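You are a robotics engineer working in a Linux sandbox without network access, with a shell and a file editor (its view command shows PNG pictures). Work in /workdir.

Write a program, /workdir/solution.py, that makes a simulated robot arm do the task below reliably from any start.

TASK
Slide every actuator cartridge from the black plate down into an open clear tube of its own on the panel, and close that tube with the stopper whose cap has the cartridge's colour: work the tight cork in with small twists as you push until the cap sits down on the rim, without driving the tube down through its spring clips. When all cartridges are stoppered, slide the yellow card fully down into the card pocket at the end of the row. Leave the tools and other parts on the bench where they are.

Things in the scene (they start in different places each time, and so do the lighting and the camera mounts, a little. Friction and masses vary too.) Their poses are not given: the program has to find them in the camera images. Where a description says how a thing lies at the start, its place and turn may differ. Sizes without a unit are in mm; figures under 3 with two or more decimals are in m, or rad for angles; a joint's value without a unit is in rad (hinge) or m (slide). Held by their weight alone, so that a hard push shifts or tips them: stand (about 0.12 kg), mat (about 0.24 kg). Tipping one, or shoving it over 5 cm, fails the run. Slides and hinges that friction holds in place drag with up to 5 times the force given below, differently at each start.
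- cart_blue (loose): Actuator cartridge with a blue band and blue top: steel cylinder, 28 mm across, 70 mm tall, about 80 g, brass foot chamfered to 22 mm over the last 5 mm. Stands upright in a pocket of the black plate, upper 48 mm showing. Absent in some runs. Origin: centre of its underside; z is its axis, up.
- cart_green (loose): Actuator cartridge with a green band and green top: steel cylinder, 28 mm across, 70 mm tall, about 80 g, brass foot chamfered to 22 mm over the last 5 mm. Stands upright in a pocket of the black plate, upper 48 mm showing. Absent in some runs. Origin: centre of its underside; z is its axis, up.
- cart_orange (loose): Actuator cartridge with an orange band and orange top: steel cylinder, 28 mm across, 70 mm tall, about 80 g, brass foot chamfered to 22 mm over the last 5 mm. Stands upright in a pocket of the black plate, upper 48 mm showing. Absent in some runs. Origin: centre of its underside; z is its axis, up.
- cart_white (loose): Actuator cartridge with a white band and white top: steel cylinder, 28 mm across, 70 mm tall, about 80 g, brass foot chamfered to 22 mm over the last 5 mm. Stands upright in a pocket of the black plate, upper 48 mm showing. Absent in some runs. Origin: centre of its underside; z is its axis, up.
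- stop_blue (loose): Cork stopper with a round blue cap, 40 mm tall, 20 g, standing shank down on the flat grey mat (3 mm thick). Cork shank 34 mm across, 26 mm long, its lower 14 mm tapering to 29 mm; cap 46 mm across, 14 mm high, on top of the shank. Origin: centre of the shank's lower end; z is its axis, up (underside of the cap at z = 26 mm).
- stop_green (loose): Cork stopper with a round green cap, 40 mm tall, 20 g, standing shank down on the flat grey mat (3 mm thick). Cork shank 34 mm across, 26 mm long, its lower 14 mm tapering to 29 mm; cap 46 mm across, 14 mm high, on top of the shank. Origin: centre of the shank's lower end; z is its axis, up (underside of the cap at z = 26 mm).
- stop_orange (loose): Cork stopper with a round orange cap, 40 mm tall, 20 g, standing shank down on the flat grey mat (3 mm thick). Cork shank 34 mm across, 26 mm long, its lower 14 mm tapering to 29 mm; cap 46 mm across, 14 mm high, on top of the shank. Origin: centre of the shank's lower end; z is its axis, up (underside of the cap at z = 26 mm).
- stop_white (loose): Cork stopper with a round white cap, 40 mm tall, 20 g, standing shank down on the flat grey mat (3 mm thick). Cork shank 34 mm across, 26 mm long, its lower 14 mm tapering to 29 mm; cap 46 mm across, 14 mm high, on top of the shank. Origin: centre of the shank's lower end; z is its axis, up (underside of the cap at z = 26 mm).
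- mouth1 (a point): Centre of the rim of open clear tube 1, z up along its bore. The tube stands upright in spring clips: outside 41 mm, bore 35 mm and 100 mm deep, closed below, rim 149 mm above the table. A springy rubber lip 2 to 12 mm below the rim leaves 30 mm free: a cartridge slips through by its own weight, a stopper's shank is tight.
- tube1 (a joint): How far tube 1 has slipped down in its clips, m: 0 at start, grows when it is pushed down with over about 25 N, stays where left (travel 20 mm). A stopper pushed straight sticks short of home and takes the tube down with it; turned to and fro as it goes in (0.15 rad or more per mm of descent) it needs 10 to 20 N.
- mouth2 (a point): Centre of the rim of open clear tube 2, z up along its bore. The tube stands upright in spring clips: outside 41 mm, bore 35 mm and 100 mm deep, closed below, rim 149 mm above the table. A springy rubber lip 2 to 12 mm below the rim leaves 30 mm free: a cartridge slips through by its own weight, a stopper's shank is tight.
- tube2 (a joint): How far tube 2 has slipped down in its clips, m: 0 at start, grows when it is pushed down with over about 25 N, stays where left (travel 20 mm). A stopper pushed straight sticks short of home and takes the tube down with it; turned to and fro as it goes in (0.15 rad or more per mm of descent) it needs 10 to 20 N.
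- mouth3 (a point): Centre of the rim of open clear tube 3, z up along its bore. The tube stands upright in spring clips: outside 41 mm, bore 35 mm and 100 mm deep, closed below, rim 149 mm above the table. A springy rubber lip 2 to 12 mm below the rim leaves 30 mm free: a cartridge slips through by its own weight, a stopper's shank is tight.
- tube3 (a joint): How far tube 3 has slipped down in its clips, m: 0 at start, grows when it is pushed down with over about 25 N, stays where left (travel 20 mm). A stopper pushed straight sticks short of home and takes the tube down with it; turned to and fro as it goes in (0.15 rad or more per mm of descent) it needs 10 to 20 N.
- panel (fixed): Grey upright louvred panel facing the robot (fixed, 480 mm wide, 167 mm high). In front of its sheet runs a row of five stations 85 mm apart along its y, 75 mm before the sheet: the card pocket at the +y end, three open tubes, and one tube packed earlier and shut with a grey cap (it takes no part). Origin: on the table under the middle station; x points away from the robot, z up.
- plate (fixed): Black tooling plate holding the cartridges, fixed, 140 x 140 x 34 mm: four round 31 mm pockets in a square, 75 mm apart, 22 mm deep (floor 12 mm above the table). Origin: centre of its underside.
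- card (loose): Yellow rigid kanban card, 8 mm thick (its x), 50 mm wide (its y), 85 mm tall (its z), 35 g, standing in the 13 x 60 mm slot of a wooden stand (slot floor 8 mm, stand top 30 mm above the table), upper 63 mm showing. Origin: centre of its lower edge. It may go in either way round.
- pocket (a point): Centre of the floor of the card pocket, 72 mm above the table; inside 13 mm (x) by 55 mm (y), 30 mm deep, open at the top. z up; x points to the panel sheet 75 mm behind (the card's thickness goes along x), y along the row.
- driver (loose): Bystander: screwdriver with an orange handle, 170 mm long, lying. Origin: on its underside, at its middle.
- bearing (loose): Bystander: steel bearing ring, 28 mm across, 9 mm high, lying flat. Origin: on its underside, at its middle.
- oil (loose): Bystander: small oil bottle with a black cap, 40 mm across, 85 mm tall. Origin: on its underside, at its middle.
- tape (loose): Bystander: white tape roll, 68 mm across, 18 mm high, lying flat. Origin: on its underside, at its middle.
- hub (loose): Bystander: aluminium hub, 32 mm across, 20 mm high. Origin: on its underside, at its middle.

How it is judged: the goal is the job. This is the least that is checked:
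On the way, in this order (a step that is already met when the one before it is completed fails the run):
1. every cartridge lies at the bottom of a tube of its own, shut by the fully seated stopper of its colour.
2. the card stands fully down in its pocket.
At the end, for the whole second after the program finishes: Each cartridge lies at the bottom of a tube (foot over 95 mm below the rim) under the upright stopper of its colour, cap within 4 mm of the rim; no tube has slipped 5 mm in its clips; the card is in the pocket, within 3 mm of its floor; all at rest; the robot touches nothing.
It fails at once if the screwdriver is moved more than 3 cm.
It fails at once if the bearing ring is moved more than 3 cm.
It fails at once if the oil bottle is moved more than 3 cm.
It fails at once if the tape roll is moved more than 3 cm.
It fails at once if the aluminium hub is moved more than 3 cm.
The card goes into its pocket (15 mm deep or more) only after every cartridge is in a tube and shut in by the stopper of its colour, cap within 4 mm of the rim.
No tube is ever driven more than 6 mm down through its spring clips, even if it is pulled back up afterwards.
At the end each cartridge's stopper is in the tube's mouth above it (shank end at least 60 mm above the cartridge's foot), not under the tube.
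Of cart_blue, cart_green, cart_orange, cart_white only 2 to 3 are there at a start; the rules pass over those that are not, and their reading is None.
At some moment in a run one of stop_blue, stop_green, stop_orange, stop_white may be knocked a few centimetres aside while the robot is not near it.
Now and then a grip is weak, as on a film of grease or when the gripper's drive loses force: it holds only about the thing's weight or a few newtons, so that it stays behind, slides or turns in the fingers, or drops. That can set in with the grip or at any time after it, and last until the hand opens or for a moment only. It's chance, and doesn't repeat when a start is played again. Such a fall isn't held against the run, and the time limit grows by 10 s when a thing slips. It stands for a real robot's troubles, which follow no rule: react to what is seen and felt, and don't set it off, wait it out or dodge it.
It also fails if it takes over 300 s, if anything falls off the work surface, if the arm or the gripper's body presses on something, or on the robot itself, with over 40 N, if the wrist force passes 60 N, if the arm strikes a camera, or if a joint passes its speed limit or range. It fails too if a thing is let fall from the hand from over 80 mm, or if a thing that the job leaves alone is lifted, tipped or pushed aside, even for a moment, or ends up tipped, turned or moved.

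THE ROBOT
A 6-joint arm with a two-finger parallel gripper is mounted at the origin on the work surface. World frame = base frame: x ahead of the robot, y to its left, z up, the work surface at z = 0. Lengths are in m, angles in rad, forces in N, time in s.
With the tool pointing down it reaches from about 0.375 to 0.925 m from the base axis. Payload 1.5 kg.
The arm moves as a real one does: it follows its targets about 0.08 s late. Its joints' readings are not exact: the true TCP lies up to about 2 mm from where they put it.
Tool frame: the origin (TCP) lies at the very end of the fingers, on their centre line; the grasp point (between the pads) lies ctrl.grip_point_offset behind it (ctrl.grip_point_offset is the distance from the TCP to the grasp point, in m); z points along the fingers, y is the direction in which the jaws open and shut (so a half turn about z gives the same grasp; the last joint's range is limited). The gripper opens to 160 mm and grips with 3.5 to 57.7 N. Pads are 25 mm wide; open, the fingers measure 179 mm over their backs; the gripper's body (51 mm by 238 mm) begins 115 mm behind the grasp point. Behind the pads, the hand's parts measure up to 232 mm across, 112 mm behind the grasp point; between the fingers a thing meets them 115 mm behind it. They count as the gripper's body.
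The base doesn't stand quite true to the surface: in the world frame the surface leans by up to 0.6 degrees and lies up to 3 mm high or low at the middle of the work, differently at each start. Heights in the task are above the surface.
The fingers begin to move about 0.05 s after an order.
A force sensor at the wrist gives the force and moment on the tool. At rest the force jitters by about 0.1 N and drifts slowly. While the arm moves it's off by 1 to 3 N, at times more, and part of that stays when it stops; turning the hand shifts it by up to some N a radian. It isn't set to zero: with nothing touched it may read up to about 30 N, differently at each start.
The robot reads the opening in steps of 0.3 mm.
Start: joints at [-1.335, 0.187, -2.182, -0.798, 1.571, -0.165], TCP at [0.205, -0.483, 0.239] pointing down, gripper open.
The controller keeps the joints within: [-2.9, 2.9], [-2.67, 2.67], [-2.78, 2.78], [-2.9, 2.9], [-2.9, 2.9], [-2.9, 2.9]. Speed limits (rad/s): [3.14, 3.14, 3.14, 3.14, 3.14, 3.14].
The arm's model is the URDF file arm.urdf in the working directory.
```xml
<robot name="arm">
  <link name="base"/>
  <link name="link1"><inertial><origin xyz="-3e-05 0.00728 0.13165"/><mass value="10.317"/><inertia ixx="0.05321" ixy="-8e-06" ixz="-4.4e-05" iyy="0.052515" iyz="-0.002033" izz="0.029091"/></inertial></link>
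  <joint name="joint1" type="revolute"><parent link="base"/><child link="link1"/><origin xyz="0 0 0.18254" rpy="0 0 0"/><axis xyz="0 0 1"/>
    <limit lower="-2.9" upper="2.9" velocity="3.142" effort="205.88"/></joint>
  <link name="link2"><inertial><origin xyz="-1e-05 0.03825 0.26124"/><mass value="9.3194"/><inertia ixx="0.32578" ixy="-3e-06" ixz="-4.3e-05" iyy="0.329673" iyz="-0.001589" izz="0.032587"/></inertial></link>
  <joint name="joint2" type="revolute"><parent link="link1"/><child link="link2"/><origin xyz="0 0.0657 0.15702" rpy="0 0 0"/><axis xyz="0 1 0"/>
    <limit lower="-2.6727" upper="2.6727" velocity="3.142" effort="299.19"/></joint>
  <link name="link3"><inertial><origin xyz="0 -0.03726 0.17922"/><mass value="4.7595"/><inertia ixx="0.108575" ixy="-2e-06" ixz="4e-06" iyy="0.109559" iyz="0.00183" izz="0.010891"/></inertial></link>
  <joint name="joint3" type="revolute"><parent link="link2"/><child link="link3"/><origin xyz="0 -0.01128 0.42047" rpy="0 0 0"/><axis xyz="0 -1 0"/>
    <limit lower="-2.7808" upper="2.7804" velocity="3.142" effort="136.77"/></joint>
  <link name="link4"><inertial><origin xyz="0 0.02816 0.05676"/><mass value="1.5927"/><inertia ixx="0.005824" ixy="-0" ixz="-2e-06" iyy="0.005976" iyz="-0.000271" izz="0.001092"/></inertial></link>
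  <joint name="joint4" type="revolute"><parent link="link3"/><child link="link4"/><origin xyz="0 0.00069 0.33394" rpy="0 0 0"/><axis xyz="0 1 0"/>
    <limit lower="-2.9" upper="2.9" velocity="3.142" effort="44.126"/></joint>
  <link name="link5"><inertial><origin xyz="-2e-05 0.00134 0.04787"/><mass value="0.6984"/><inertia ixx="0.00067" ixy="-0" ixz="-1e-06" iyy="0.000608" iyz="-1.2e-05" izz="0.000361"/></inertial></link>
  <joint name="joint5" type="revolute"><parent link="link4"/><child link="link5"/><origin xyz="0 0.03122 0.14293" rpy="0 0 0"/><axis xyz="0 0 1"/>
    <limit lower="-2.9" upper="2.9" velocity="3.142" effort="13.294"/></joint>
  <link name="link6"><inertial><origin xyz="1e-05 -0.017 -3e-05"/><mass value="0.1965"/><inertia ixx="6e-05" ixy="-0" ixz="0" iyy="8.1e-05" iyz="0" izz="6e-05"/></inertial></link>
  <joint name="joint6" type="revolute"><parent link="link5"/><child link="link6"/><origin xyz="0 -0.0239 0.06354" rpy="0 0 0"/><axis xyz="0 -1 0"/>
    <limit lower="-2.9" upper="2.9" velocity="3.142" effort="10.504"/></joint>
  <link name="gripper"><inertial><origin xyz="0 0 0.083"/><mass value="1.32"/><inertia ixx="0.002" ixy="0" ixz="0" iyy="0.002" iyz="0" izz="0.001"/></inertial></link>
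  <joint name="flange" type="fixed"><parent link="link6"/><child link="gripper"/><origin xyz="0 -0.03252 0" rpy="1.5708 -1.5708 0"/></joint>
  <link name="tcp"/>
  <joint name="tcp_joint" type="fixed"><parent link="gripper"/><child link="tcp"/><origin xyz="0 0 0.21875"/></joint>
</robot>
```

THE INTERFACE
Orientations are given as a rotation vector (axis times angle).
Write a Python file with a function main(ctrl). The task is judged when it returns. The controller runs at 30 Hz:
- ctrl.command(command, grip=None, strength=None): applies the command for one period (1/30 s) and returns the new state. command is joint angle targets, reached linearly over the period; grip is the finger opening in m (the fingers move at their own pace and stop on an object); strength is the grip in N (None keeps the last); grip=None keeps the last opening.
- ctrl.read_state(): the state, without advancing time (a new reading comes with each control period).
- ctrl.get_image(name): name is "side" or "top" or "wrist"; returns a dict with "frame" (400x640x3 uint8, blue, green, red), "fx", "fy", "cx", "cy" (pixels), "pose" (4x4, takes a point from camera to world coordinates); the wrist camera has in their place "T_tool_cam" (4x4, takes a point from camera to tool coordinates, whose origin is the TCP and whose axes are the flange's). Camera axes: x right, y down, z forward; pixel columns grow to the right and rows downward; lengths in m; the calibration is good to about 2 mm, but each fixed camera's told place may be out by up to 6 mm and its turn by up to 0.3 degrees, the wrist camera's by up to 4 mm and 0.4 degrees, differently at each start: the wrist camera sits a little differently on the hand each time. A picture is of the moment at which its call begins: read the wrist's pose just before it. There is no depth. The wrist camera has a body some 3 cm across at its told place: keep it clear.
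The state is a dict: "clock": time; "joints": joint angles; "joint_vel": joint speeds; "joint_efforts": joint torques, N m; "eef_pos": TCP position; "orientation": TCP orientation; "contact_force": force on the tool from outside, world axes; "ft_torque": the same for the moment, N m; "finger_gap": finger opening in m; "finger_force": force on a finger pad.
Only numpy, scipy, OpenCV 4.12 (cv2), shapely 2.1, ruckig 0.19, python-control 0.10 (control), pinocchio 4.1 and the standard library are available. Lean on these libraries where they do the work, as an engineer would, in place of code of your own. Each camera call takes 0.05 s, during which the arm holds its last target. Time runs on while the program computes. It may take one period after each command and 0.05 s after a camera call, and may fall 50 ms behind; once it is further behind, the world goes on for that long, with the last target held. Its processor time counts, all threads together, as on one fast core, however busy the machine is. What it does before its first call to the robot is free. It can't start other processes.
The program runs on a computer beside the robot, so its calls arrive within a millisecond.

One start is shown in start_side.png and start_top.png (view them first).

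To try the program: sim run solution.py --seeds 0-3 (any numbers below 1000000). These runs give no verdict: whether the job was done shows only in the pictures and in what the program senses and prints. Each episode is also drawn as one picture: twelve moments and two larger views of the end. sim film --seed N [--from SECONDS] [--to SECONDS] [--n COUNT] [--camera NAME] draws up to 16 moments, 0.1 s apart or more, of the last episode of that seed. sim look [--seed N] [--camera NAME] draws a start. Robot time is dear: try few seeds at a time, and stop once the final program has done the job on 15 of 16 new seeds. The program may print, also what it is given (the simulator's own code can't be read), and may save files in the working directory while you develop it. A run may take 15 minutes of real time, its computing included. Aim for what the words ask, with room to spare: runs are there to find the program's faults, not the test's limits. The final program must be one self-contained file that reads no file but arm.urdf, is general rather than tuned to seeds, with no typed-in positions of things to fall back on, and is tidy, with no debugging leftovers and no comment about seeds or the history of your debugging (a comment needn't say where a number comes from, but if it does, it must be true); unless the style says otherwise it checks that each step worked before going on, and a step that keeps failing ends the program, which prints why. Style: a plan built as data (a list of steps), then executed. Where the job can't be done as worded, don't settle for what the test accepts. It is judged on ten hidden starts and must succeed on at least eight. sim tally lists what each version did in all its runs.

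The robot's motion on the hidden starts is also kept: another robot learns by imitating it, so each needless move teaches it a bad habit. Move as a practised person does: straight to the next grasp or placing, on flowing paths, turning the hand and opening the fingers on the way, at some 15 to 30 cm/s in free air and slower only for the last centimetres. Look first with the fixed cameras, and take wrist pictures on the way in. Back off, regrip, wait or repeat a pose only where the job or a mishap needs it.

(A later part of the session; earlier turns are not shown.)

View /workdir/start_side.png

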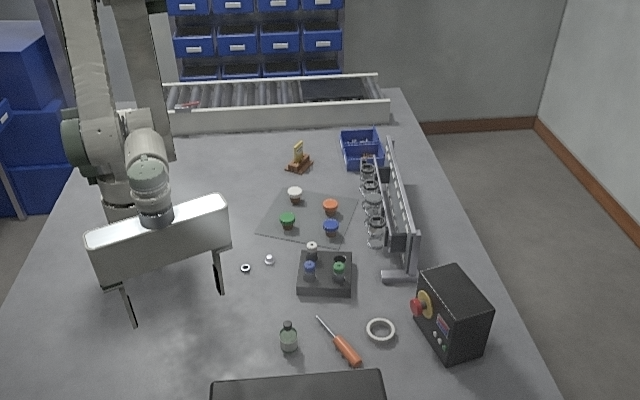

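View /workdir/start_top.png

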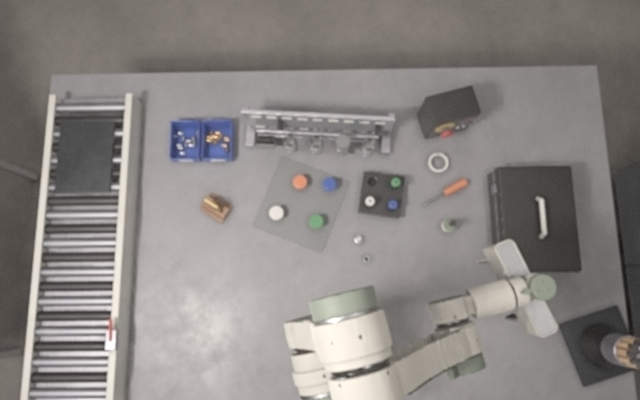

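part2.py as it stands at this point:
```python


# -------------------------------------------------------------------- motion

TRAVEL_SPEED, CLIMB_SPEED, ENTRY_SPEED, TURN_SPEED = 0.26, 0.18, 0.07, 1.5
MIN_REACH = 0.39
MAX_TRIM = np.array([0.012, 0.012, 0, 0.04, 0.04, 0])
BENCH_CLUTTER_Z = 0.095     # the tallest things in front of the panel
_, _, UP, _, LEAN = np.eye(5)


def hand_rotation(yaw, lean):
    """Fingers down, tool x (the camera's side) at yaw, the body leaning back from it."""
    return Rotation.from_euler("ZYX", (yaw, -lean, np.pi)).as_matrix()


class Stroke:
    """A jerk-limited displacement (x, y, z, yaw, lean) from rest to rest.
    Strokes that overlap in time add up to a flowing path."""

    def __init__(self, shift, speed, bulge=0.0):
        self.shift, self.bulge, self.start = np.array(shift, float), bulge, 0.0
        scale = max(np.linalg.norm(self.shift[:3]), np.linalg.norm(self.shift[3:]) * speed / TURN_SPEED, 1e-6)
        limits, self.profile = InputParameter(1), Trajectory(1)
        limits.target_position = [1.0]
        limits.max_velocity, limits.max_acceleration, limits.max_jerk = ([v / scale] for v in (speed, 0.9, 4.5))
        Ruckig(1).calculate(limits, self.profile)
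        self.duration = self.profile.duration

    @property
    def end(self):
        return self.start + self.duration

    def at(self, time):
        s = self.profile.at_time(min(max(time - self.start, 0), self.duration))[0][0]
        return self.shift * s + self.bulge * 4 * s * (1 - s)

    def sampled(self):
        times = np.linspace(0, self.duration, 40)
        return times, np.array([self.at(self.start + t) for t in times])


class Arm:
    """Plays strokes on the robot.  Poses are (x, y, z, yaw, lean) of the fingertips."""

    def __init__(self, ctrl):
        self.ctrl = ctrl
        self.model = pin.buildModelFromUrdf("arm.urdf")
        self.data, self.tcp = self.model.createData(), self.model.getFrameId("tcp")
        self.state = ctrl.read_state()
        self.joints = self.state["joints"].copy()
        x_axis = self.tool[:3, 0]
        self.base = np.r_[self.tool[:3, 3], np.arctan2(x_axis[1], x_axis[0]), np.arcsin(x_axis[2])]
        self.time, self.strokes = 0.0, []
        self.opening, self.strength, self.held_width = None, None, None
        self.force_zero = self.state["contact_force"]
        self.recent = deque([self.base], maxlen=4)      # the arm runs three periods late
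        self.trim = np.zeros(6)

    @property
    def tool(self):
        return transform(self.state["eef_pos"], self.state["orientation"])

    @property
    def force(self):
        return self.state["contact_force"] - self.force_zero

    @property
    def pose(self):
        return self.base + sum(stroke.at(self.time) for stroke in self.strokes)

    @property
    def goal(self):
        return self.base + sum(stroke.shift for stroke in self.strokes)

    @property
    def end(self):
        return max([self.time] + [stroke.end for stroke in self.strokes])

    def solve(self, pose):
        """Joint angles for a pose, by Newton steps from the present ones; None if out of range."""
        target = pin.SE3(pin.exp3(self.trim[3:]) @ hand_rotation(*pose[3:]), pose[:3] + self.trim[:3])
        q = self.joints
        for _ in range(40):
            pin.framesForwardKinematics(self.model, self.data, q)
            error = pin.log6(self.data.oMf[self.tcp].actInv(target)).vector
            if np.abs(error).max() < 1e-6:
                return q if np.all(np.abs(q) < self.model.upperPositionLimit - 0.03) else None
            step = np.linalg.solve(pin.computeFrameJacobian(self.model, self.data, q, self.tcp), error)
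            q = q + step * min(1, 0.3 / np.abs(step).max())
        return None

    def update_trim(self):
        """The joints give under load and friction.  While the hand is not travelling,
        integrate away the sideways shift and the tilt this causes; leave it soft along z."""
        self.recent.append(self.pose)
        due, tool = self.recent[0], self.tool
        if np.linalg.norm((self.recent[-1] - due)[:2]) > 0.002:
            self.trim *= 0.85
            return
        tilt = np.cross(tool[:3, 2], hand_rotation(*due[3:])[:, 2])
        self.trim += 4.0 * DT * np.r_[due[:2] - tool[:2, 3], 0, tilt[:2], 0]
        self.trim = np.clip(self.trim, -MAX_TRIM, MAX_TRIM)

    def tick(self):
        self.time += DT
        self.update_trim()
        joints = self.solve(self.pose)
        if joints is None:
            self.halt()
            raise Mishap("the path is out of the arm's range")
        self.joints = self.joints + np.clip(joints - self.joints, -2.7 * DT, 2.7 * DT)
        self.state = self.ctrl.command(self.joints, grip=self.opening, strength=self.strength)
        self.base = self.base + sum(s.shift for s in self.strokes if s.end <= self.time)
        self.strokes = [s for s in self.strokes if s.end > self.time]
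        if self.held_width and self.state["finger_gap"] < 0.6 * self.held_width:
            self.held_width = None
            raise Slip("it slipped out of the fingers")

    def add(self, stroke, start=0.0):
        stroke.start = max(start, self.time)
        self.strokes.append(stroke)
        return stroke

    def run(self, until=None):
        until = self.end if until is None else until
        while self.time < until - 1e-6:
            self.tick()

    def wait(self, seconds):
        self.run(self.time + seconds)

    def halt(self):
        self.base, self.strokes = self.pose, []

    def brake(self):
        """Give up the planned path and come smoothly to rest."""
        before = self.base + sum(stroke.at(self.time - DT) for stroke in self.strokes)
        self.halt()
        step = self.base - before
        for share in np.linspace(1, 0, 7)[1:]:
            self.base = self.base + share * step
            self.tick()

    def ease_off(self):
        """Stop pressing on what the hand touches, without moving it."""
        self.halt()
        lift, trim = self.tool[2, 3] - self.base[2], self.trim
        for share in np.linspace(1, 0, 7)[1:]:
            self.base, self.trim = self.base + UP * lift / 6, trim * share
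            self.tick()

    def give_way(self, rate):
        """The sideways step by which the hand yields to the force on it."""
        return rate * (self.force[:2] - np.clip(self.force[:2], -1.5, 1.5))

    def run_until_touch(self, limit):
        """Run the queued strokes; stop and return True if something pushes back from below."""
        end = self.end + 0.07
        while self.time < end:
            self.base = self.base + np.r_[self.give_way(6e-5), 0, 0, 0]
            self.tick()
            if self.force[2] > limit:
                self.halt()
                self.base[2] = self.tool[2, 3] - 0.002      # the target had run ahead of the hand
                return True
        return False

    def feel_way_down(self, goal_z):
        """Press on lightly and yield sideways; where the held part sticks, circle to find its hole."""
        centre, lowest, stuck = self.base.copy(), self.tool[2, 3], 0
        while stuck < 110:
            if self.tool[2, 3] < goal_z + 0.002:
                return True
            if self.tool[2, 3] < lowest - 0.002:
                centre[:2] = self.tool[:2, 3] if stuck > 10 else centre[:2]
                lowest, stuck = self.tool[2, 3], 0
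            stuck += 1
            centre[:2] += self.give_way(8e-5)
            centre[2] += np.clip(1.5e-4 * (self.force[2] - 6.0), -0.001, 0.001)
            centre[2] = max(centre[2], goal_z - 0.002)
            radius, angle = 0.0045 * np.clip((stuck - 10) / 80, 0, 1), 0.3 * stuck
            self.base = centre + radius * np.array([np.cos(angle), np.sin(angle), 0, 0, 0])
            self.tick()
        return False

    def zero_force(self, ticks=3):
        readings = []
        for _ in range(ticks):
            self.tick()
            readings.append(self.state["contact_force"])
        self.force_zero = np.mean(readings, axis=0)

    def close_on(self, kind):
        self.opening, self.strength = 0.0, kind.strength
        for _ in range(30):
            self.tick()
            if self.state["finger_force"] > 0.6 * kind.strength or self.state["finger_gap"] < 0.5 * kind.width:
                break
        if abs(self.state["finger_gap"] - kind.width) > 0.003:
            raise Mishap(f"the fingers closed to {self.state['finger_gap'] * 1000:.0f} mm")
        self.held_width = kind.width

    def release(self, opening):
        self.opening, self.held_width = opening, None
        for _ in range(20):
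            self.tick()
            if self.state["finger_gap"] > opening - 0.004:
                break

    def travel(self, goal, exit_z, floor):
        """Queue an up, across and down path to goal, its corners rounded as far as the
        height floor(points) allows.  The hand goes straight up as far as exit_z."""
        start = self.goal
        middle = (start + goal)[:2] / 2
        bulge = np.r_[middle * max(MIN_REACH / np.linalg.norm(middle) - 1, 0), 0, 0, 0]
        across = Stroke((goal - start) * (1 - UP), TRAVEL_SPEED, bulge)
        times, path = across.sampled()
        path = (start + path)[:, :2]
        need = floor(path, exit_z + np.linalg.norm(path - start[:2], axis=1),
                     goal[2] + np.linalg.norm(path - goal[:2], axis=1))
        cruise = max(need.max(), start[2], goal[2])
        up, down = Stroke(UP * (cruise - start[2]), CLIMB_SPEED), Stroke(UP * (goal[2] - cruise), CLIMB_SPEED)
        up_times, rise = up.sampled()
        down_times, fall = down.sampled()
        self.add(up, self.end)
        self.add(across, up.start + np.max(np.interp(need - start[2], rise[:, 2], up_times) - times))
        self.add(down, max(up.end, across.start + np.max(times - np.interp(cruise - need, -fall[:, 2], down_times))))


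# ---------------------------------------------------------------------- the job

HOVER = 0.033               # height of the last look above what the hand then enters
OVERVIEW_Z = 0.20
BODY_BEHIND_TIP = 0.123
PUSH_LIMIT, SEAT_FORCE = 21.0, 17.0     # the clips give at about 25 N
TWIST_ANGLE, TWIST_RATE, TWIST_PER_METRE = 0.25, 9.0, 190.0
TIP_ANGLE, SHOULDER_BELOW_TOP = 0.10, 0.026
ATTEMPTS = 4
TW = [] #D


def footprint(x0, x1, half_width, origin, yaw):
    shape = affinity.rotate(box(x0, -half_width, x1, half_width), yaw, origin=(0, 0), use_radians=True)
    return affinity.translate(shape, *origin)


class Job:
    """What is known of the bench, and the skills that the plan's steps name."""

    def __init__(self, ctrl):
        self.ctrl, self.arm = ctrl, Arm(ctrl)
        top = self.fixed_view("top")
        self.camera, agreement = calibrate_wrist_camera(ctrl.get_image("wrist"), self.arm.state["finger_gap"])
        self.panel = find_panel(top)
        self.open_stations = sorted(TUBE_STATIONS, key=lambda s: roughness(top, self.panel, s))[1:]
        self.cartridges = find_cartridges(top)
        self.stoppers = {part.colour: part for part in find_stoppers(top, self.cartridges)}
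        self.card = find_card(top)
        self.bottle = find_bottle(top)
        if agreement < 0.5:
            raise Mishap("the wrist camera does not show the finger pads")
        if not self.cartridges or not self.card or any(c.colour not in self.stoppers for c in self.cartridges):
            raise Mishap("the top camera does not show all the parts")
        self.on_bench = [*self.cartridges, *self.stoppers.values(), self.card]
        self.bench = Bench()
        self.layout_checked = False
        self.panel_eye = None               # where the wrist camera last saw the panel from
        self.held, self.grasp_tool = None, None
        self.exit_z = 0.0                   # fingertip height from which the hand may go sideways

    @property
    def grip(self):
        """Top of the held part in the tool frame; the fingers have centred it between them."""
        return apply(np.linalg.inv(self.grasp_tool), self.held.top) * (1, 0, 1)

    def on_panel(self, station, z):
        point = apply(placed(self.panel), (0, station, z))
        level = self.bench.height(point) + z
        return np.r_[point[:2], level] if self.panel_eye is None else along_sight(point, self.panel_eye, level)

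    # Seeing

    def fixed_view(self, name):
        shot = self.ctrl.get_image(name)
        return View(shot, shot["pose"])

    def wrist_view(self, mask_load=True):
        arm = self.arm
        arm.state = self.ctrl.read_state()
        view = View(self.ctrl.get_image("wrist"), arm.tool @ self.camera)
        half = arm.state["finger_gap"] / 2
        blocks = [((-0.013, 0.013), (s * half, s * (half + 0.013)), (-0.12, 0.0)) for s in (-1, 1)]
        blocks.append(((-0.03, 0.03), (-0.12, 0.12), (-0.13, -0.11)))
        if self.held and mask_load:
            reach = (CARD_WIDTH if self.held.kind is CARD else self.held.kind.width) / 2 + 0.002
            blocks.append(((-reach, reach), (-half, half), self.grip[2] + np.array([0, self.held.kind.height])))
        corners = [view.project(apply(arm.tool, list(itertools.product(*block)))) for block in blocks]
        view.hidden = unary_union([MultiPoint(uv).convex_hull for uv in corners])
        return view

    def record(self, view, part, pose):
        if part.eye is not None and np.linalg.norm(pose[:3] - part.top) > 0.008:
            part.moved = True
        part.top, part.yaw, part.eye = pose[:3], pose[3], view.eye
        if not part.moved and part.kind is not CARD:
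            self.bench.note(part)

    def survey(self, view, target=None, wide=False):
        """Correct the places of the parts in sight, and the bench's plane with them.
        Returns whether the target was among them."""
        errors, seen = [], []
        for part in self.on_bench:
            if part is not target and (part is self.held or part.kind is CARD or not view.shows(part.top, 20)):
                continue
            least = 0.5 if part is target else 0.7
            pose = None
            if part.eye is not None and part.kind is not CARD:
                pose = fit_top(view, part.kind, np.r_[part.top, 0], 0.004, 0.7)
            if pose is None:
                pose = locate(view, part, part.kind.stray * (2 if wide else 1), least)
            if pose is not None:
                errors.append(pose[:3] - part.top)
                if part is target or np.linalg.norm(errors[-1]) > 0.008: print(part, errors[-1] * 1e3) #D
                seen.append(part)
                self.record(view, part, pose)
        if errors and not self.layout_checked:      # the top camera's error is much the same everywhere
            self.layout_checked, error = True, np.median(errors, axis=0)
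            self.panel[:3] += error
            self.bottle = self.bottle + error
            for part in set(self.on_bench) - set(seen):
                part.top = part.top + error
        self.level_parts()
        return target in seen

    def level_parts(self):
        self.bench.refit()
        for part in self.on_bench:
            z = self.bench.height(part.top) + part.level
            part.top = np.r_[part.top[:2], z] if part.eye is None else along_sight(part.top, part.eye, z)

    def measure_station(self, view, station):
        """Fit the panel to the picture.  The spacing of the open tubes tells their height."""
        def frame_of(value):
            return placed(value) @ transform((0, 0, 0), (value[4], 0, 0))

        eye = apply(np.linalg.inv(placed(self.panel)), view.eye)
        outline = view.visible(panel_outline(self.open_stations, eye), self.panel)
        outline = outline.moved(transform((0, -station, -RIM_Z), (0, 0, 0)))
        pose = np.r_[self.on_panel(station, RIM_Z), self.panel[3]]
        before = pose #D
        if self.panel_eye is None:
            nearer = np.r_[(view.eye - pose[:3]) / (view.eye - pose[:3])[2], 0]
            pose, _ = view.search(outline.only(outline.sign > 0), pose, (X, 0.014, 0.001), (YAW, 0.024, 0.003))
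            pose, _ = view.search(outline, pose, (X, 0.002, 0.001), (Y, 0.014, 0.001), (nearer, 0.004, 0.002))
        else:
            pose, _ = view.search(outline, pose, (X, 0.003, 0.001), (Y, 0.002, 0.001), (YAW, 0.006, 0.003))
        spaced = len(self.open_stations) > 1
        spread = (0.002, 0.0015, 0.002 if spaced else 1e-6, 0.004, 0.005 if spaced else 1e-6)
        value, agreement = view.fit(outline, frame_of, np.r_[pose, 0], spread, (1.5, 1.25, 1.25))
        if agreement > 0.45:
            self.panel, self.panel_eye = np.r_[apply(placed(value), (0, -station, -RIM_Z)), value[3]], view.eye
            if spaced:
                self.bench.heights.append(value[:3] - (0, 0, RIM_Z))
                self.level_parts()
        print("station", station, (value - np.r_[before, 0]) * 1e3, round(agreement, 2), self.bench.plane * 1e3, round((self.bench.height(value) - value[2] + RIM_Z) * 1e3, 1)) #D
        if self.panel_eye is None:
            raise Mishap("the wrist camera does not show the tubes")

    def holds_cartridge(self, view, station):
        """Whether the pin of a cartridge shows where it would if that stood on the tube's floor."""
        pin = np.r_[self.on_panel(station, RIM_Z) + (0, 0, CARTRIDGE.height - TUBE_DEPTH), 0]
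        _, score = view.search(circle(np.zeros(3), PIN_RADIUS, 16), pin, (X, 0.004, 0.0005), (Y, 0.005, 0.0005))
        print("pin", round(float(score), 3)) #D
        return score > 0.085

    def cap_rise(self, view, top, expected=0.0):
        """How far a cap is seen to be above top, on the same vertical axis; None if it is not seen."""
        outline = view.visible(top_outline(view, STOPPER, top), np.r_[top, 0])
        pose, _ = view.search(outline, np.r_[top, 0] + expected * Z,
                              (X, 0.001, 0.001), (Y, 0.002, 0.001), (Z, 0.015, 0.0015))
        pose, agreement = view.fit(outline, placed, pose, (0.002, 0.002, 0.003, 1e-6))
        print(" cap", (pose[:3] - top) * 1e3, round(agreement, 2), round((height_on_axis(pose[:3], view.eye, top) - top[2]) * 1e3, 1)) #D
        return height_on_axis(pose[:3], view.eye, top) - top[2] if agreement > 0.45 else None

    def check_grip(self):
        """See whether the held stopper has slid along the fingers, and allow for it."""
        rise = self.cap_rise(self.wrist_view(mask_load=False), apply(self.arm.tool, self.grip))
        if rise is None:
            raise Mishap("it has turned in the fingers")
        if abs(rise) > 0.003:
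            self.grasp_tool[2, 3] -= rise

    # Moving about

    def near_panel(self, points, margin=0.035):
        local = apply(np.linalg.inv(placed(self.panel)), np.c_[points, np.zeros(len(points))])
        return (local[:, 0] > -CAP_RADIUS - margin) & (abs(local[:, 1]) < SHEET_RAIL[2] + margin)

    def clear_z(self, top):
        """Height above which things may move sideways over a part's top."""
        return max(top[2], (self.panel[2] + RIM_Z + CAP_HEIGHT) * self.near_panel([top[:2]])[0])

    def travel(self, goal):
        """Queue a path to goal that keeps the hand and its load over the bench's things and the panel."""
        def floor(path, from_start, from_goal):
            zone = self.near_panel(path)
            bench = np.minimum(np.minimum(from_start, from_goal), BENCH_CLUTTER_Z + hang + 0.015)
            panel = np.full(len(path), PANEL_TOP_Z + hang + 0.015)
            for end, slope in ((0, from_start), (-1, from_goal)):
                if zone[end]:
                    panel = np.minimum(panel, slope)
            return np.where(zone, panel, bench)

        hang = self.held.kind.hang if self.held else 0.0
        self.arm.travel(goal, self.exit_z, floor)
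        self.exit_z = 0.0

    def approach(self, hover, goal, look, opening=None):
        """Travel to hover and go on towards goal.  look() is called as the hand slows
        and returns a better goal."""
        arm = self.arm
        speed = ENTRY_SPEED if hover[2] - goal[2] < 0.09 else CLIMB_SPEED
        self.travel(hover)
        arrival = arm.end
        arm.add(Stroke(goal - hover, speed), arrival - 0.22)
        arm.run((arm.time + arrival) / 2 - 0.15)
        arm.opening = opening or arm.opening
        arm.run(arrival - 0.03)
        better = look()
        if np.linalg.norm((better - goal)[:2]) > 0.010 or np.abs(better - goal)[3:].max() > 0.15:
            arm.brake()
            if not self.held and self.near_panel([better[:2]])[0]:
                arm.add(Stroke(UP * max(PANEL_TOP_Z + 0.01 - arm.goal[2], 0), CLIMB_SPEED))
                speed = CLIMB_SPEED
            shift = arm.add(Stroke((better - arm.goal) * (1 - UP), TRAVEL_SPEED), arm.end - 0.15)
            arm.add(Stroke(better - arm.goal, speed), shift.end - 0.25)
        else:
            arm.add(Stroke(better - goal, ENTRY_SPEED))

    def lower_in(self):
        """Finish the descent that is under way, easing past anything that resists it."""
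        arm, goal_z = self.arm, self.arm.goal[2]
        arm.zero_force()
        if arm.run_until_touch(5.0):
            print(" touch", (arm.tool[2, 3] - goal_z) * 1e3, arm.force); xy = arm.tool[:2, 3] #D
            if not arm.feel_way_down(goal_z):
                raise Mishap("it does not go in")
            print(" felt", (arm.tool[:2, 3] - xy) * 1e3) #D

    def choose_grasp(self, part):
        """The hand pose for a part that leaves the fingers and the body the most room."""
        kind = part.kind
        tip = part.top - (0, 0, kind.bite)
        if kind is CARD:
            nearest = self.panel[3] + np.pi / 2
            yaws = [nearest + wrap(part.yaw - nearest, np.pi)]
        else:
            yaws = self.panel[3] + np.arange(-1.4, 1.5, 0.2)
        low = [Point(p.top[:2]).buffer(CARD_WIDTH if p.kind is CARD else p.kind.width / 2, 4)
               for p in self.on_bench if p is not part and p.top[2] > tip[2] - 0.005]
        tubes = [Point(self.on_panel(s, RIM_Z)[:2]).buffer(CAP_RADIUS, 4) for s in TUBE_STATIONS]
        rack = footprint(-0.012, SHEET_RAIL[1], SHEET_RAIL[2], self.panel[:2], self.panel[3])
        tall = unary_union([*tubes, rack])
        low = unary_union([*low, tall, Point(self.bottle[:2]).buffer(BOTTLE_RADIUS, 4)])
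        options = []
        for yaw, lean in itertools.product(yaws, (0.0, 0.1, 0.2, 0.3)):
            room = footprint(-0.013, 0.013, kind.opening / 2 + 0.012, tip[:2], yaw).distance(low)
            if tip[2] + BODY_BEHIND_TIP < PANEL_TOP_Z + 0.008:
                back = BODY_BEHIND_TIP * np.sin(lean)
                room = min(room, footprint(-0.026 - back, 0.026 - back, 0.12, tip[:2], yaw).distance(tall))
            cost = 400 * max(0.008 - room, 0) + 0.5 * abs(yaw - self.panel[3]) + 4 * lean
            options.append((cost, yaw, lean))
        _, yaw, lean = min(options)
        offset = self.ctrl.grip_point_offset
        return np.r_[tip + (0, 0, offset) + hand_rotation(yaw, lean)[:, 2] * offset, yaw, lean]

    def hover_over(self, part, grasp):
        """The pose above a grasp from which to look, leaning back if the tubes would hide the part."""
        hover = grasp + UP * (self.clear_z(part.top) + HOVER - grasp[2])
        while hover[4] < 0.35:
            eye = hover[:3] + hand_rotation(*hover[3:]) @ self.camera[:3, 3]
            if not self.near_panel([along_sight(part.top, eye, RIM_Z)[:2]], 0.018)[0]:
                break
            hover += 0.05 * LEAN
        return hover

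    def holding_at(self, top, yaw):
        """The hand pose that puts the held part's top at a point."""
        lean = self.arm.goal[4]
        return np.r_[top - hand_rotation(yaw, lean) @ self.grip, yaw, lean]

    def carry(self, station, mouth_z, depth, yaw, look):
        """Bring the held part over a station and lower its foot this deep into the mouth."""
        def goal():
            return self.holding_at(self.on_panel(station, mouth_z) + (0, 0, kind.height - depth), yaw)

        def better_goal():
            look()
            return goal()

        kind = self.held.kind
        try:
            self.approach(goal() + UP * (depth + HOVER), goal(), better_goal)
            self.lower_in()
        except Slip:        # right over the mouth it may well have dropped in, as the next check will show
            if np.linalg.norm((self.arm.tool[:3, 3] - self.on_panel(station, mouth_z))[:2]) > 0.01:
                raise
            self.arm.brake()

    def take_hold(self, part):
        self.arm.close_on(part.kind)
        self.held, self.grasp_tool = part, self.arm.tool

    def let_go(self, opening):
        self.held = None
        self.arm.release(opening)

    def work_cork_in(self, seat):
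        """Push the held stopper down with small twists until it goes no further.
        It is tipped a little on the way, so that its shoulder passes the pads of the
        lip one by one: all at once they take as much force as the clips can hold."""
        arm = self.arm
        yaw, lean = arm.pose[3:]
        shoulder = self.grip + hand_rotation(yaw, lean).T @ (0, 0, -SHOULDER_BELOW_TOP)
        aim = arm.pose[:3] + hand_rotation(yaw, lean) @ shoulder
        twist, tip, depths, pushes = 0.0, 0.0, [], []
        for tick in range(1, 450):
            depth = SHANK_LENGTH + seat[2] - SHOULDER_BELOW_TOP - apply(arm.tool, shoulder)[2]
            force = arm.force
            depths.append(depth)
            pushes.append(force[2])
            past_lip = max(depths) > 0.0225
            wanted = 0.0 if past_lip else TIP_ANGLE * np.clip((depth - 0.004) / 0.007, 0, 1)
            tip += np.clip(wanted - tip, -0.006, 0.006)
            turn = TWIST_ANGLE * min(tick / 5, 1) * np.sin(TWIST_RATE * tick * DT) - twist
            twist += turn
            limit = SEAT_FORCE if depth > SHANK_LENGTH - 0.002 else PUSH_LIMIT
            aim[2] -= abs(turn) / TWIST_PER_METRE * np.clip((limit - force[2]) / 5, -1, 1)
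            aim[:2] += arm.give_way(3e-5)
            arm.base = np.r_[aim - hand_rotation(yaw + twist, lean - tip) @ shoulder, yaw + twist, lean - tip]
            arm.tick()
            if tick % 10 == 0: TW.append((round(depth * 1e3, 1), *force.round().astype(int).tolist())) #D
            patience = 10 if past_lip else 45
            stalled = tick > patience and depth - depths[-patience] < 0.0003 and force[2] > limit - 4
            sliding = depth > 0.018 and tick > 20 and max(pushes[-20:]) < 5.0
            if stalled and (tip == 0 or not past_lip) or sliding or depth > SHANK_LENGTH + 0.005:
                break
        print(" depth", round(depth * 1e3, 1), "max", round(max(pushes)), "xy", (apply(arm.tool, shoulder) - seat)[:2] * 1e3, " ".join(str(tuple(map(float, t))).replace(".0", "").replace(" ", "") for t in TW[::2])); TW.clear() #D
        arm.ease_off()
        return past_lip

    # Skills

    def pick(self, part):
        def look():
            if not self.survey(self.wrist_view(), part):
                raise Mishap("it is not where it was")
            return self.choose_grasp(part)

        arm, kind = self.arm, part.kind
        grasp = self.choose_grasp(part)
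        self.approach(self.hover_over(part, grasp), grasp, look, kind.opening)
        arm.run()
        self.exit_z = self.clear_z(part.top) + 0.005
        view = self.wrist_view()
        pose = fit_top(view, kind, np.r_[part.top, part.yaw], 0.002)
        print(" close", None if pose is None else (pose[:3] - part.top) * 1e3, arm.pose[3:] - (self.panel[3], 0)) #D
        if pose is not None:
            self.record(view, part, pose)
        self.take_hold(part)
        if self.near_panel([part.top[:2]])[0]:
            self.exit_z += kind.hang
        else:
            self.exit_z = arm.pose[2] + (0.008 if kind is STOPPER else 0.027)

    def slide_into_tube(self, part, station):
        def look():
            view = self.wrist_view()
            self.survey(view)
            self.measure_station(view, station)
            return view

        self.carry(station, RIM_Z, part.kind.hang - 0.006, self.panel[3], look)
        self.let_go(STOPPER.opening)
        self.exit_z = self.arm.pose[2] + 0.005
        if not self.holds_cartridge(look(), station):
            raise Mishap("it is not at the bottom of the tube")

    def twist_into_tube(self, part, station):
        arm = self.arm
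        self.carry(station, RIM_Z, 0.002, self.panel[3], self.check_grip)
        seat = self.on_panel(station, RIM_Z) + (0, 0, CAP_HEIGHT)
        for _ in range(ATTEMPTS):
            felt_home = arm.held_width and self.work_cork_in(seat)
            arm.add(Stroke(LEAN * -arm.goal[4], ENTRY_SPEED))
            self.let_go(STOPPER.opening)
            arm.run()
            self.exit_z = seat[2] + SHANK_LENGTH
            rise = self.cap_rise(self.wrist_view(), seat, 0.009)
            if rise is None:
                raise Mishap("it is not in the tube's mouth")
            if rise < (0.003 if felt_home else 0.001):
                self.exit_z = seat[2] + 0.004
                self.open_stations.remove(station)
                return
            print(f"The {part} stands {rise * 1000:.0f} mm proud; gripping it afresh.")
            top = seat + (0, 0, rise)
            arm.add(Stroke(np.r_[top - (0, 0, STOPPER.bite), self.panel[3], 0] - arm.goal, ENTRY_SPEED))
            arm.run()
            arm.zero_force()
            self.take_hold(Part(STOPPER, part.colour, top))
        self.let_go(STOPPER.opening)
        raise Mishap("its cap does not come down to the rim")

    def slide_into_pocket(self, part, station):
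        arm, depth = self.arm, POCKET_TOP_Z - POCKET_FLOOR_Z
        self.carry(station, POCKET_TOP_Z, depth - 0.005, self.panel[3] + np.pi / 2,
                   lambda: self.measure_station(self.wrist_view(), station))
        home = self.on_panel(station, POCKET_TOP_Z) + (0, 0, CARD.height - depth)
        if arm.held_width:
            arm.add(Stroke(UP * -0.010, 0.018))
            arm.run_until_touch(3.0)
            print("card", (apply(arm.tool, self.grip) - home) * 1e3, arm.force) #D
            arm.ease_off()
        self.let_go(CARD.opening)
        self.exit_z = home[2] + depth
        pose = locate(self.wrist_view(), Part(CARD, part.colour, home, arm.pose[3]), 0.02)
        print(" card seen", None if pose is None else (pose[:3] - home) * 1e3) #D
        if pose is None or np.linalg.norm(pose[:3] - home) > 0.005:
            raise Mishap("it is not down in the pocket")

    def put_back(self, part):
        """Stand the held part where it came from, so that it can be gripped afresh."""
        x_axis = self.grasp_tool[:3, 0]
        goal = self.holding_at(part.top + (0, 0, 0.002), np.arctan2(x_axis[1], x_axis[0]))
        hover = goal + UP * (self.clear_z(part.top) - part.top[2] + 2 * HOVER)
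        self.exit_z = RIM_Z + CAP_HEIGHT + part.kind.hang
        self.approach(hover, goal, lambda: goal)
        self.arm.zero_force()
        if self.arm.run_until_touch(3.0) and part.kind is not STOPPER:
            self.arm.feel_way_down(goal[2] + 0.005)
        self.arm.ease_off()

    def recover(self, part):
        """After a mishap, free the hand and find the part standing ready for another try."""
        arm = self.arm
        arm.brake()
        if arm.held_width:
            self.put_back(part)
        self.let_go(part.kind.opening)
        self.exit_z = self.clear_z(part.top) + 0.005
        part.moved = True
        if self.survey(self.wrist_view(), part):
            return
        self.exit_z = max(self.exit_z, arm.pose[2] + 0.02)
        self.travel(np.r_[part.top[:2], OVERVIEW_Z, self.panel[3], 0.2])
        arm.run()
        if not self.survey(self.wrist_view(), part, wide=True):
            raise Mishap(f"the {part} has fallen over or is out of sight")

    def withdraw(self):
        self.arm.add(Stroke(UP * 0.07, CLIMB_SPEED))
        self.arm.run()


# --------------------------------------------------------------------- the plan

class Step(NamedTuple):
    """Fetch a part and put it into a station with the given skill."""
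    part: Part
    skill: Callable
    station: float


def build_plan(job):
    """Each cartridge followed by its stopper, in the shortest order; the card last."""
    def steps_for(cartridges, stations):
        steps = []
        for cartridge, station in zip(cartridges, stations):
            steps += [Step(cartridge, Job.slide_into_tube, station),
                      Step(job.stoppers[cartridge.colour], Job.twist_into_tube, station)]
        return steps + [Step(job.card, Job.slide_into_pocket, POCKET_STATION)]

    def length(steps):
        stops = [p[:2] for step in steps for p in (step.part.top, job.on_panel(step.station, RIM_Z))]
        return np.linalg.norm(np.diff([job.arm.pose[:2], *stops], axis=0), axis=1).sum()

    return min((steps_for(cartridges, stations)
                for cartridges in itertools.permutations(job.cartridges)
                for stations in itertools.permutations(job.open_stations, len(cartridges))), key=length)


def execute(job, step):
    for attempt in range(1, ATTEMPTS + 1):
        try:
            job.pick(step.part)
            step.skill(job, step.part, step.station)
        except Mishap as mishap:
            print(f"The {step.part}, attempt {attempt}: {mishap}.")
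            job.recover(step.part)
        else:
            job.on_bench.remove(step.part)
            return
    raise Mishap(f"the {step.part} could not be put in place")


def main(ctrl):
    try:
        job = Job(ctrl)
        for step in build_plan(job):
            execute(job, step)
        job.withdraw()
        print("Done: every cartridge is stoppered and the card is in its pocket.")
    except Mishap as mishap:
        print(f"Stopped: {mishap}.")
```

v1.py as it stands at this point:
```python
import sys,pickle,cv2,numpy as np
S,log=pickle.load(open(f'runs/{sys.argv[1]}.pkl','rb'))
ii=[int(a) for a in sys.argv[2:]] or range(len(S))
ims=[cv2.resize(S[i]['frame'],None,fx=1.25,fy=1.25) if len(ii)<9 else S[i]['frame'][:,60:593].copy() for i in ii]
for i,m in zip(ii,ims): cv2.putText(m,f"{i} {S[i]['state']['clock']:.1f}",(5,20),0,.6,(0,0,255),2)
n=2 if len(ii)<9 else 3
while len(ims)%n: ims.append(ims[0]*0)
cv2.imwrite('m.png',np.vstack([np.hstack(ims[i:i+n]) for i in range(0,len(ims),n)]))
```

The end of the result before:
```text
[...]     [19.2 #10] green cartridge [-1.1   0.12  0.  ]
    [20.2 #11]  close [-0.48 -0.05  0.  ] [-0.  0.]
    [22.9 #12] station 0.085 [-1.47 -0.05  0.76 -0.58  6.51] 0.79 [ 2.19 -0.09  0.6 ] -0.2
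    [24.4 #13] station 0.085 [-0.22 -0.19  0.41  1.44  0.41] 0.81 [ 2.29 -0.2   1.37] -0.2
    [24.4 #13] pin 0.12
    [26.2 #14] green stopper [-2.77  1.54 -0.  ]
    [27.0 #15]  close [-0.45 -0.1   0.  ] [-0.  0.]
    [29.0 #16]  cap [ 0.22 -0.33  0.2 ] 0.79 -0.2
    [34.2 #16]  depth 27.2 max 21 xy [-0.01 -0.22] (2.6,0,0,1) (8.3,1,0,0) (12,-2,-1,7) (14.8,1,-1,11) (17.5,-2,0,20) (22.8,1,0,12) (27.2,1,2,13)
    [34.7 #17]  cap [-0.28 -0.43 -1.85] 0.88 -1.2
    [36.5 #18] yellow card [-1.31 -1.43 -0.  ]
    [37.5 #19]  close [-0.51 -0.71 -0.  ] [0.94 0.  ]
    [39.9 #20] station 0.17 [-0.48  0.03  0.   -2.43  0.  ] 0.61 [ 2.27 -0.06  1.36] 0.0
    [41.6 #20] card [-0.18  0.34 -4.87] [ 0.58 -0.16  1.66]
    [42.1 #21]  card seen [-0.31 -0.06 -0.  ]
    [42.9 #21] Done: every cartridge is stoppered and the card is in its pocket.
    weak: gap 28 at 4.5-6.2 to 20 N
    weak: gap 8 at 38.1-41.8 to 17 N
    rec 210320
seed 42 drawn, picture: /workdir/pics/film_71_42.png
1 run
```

```bash
cd /workdir && python3 - <<'E'
a=open('part1.py').read(); b=open('part2.py').read()
def rep(s,o,n):
    assert s.count(o)==1,(s.count(o),o); return s.replace(o,n)
b=rep(b,"        arm.ease_off()\n        return past_lip\n","        arm.ease_off()\n        if max(depths) < 0.013:\n            raise Mishap(\"it jams in the tube's mouth\")\n        return past_lip\n")
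b=rep(b,'''        x_axis = self.grasp_tool[:3, 0]
        goal = self.holding_at(part.top + (0, 0, 0.002), np.arctan2(x_axis[1], x_axis[0]))
''','''        goal = self.holding_at(part.top + (0, 0, 0.002), self.choose_grasp(part)[3])
''')
b=rep(b,"top[2] if agreement > 0.45 else None","top[2] if agreement > 0.35 else None")
open('part2.py','w').write(b)
E
cat > pl.py <<'E'
import sys,pickle,numpy as np,matplotlib; matplotlib.use('Agg'); import matplotlib.pyplot as P
S,log=pickle.load(open(f'runs/{sys.argv[1]}.pkl','rb'))
t=np.array([l[2]['clock'] for l in log]); p=np.array([l[2]['eef_pos'] for l in log]); g=np.array([l[2]['finger_gap'] for l in log])
f,a=P.subplots(3,1,figsize=(18,12)); v=np.linalg.norm(np.diff(p,axis=0),axis=1)/np.diff(t)
a[0].plot(t[1:],v,t,p[:,2],t,g); a[0].grid(); a[0].legend(['speed','z','gap']); a[1].plot(p[:,1],p[:,2],'.-',ms=2); a[1].axis('equal'); a[2].plot(p[:,1],p[:,0],'.-',ms=2); a[2].axis('equal'); P.tight_layout(); P.savefig('m.png',dpi=90)
E
python3 pl.py 210320
```

View /workdir/m.png

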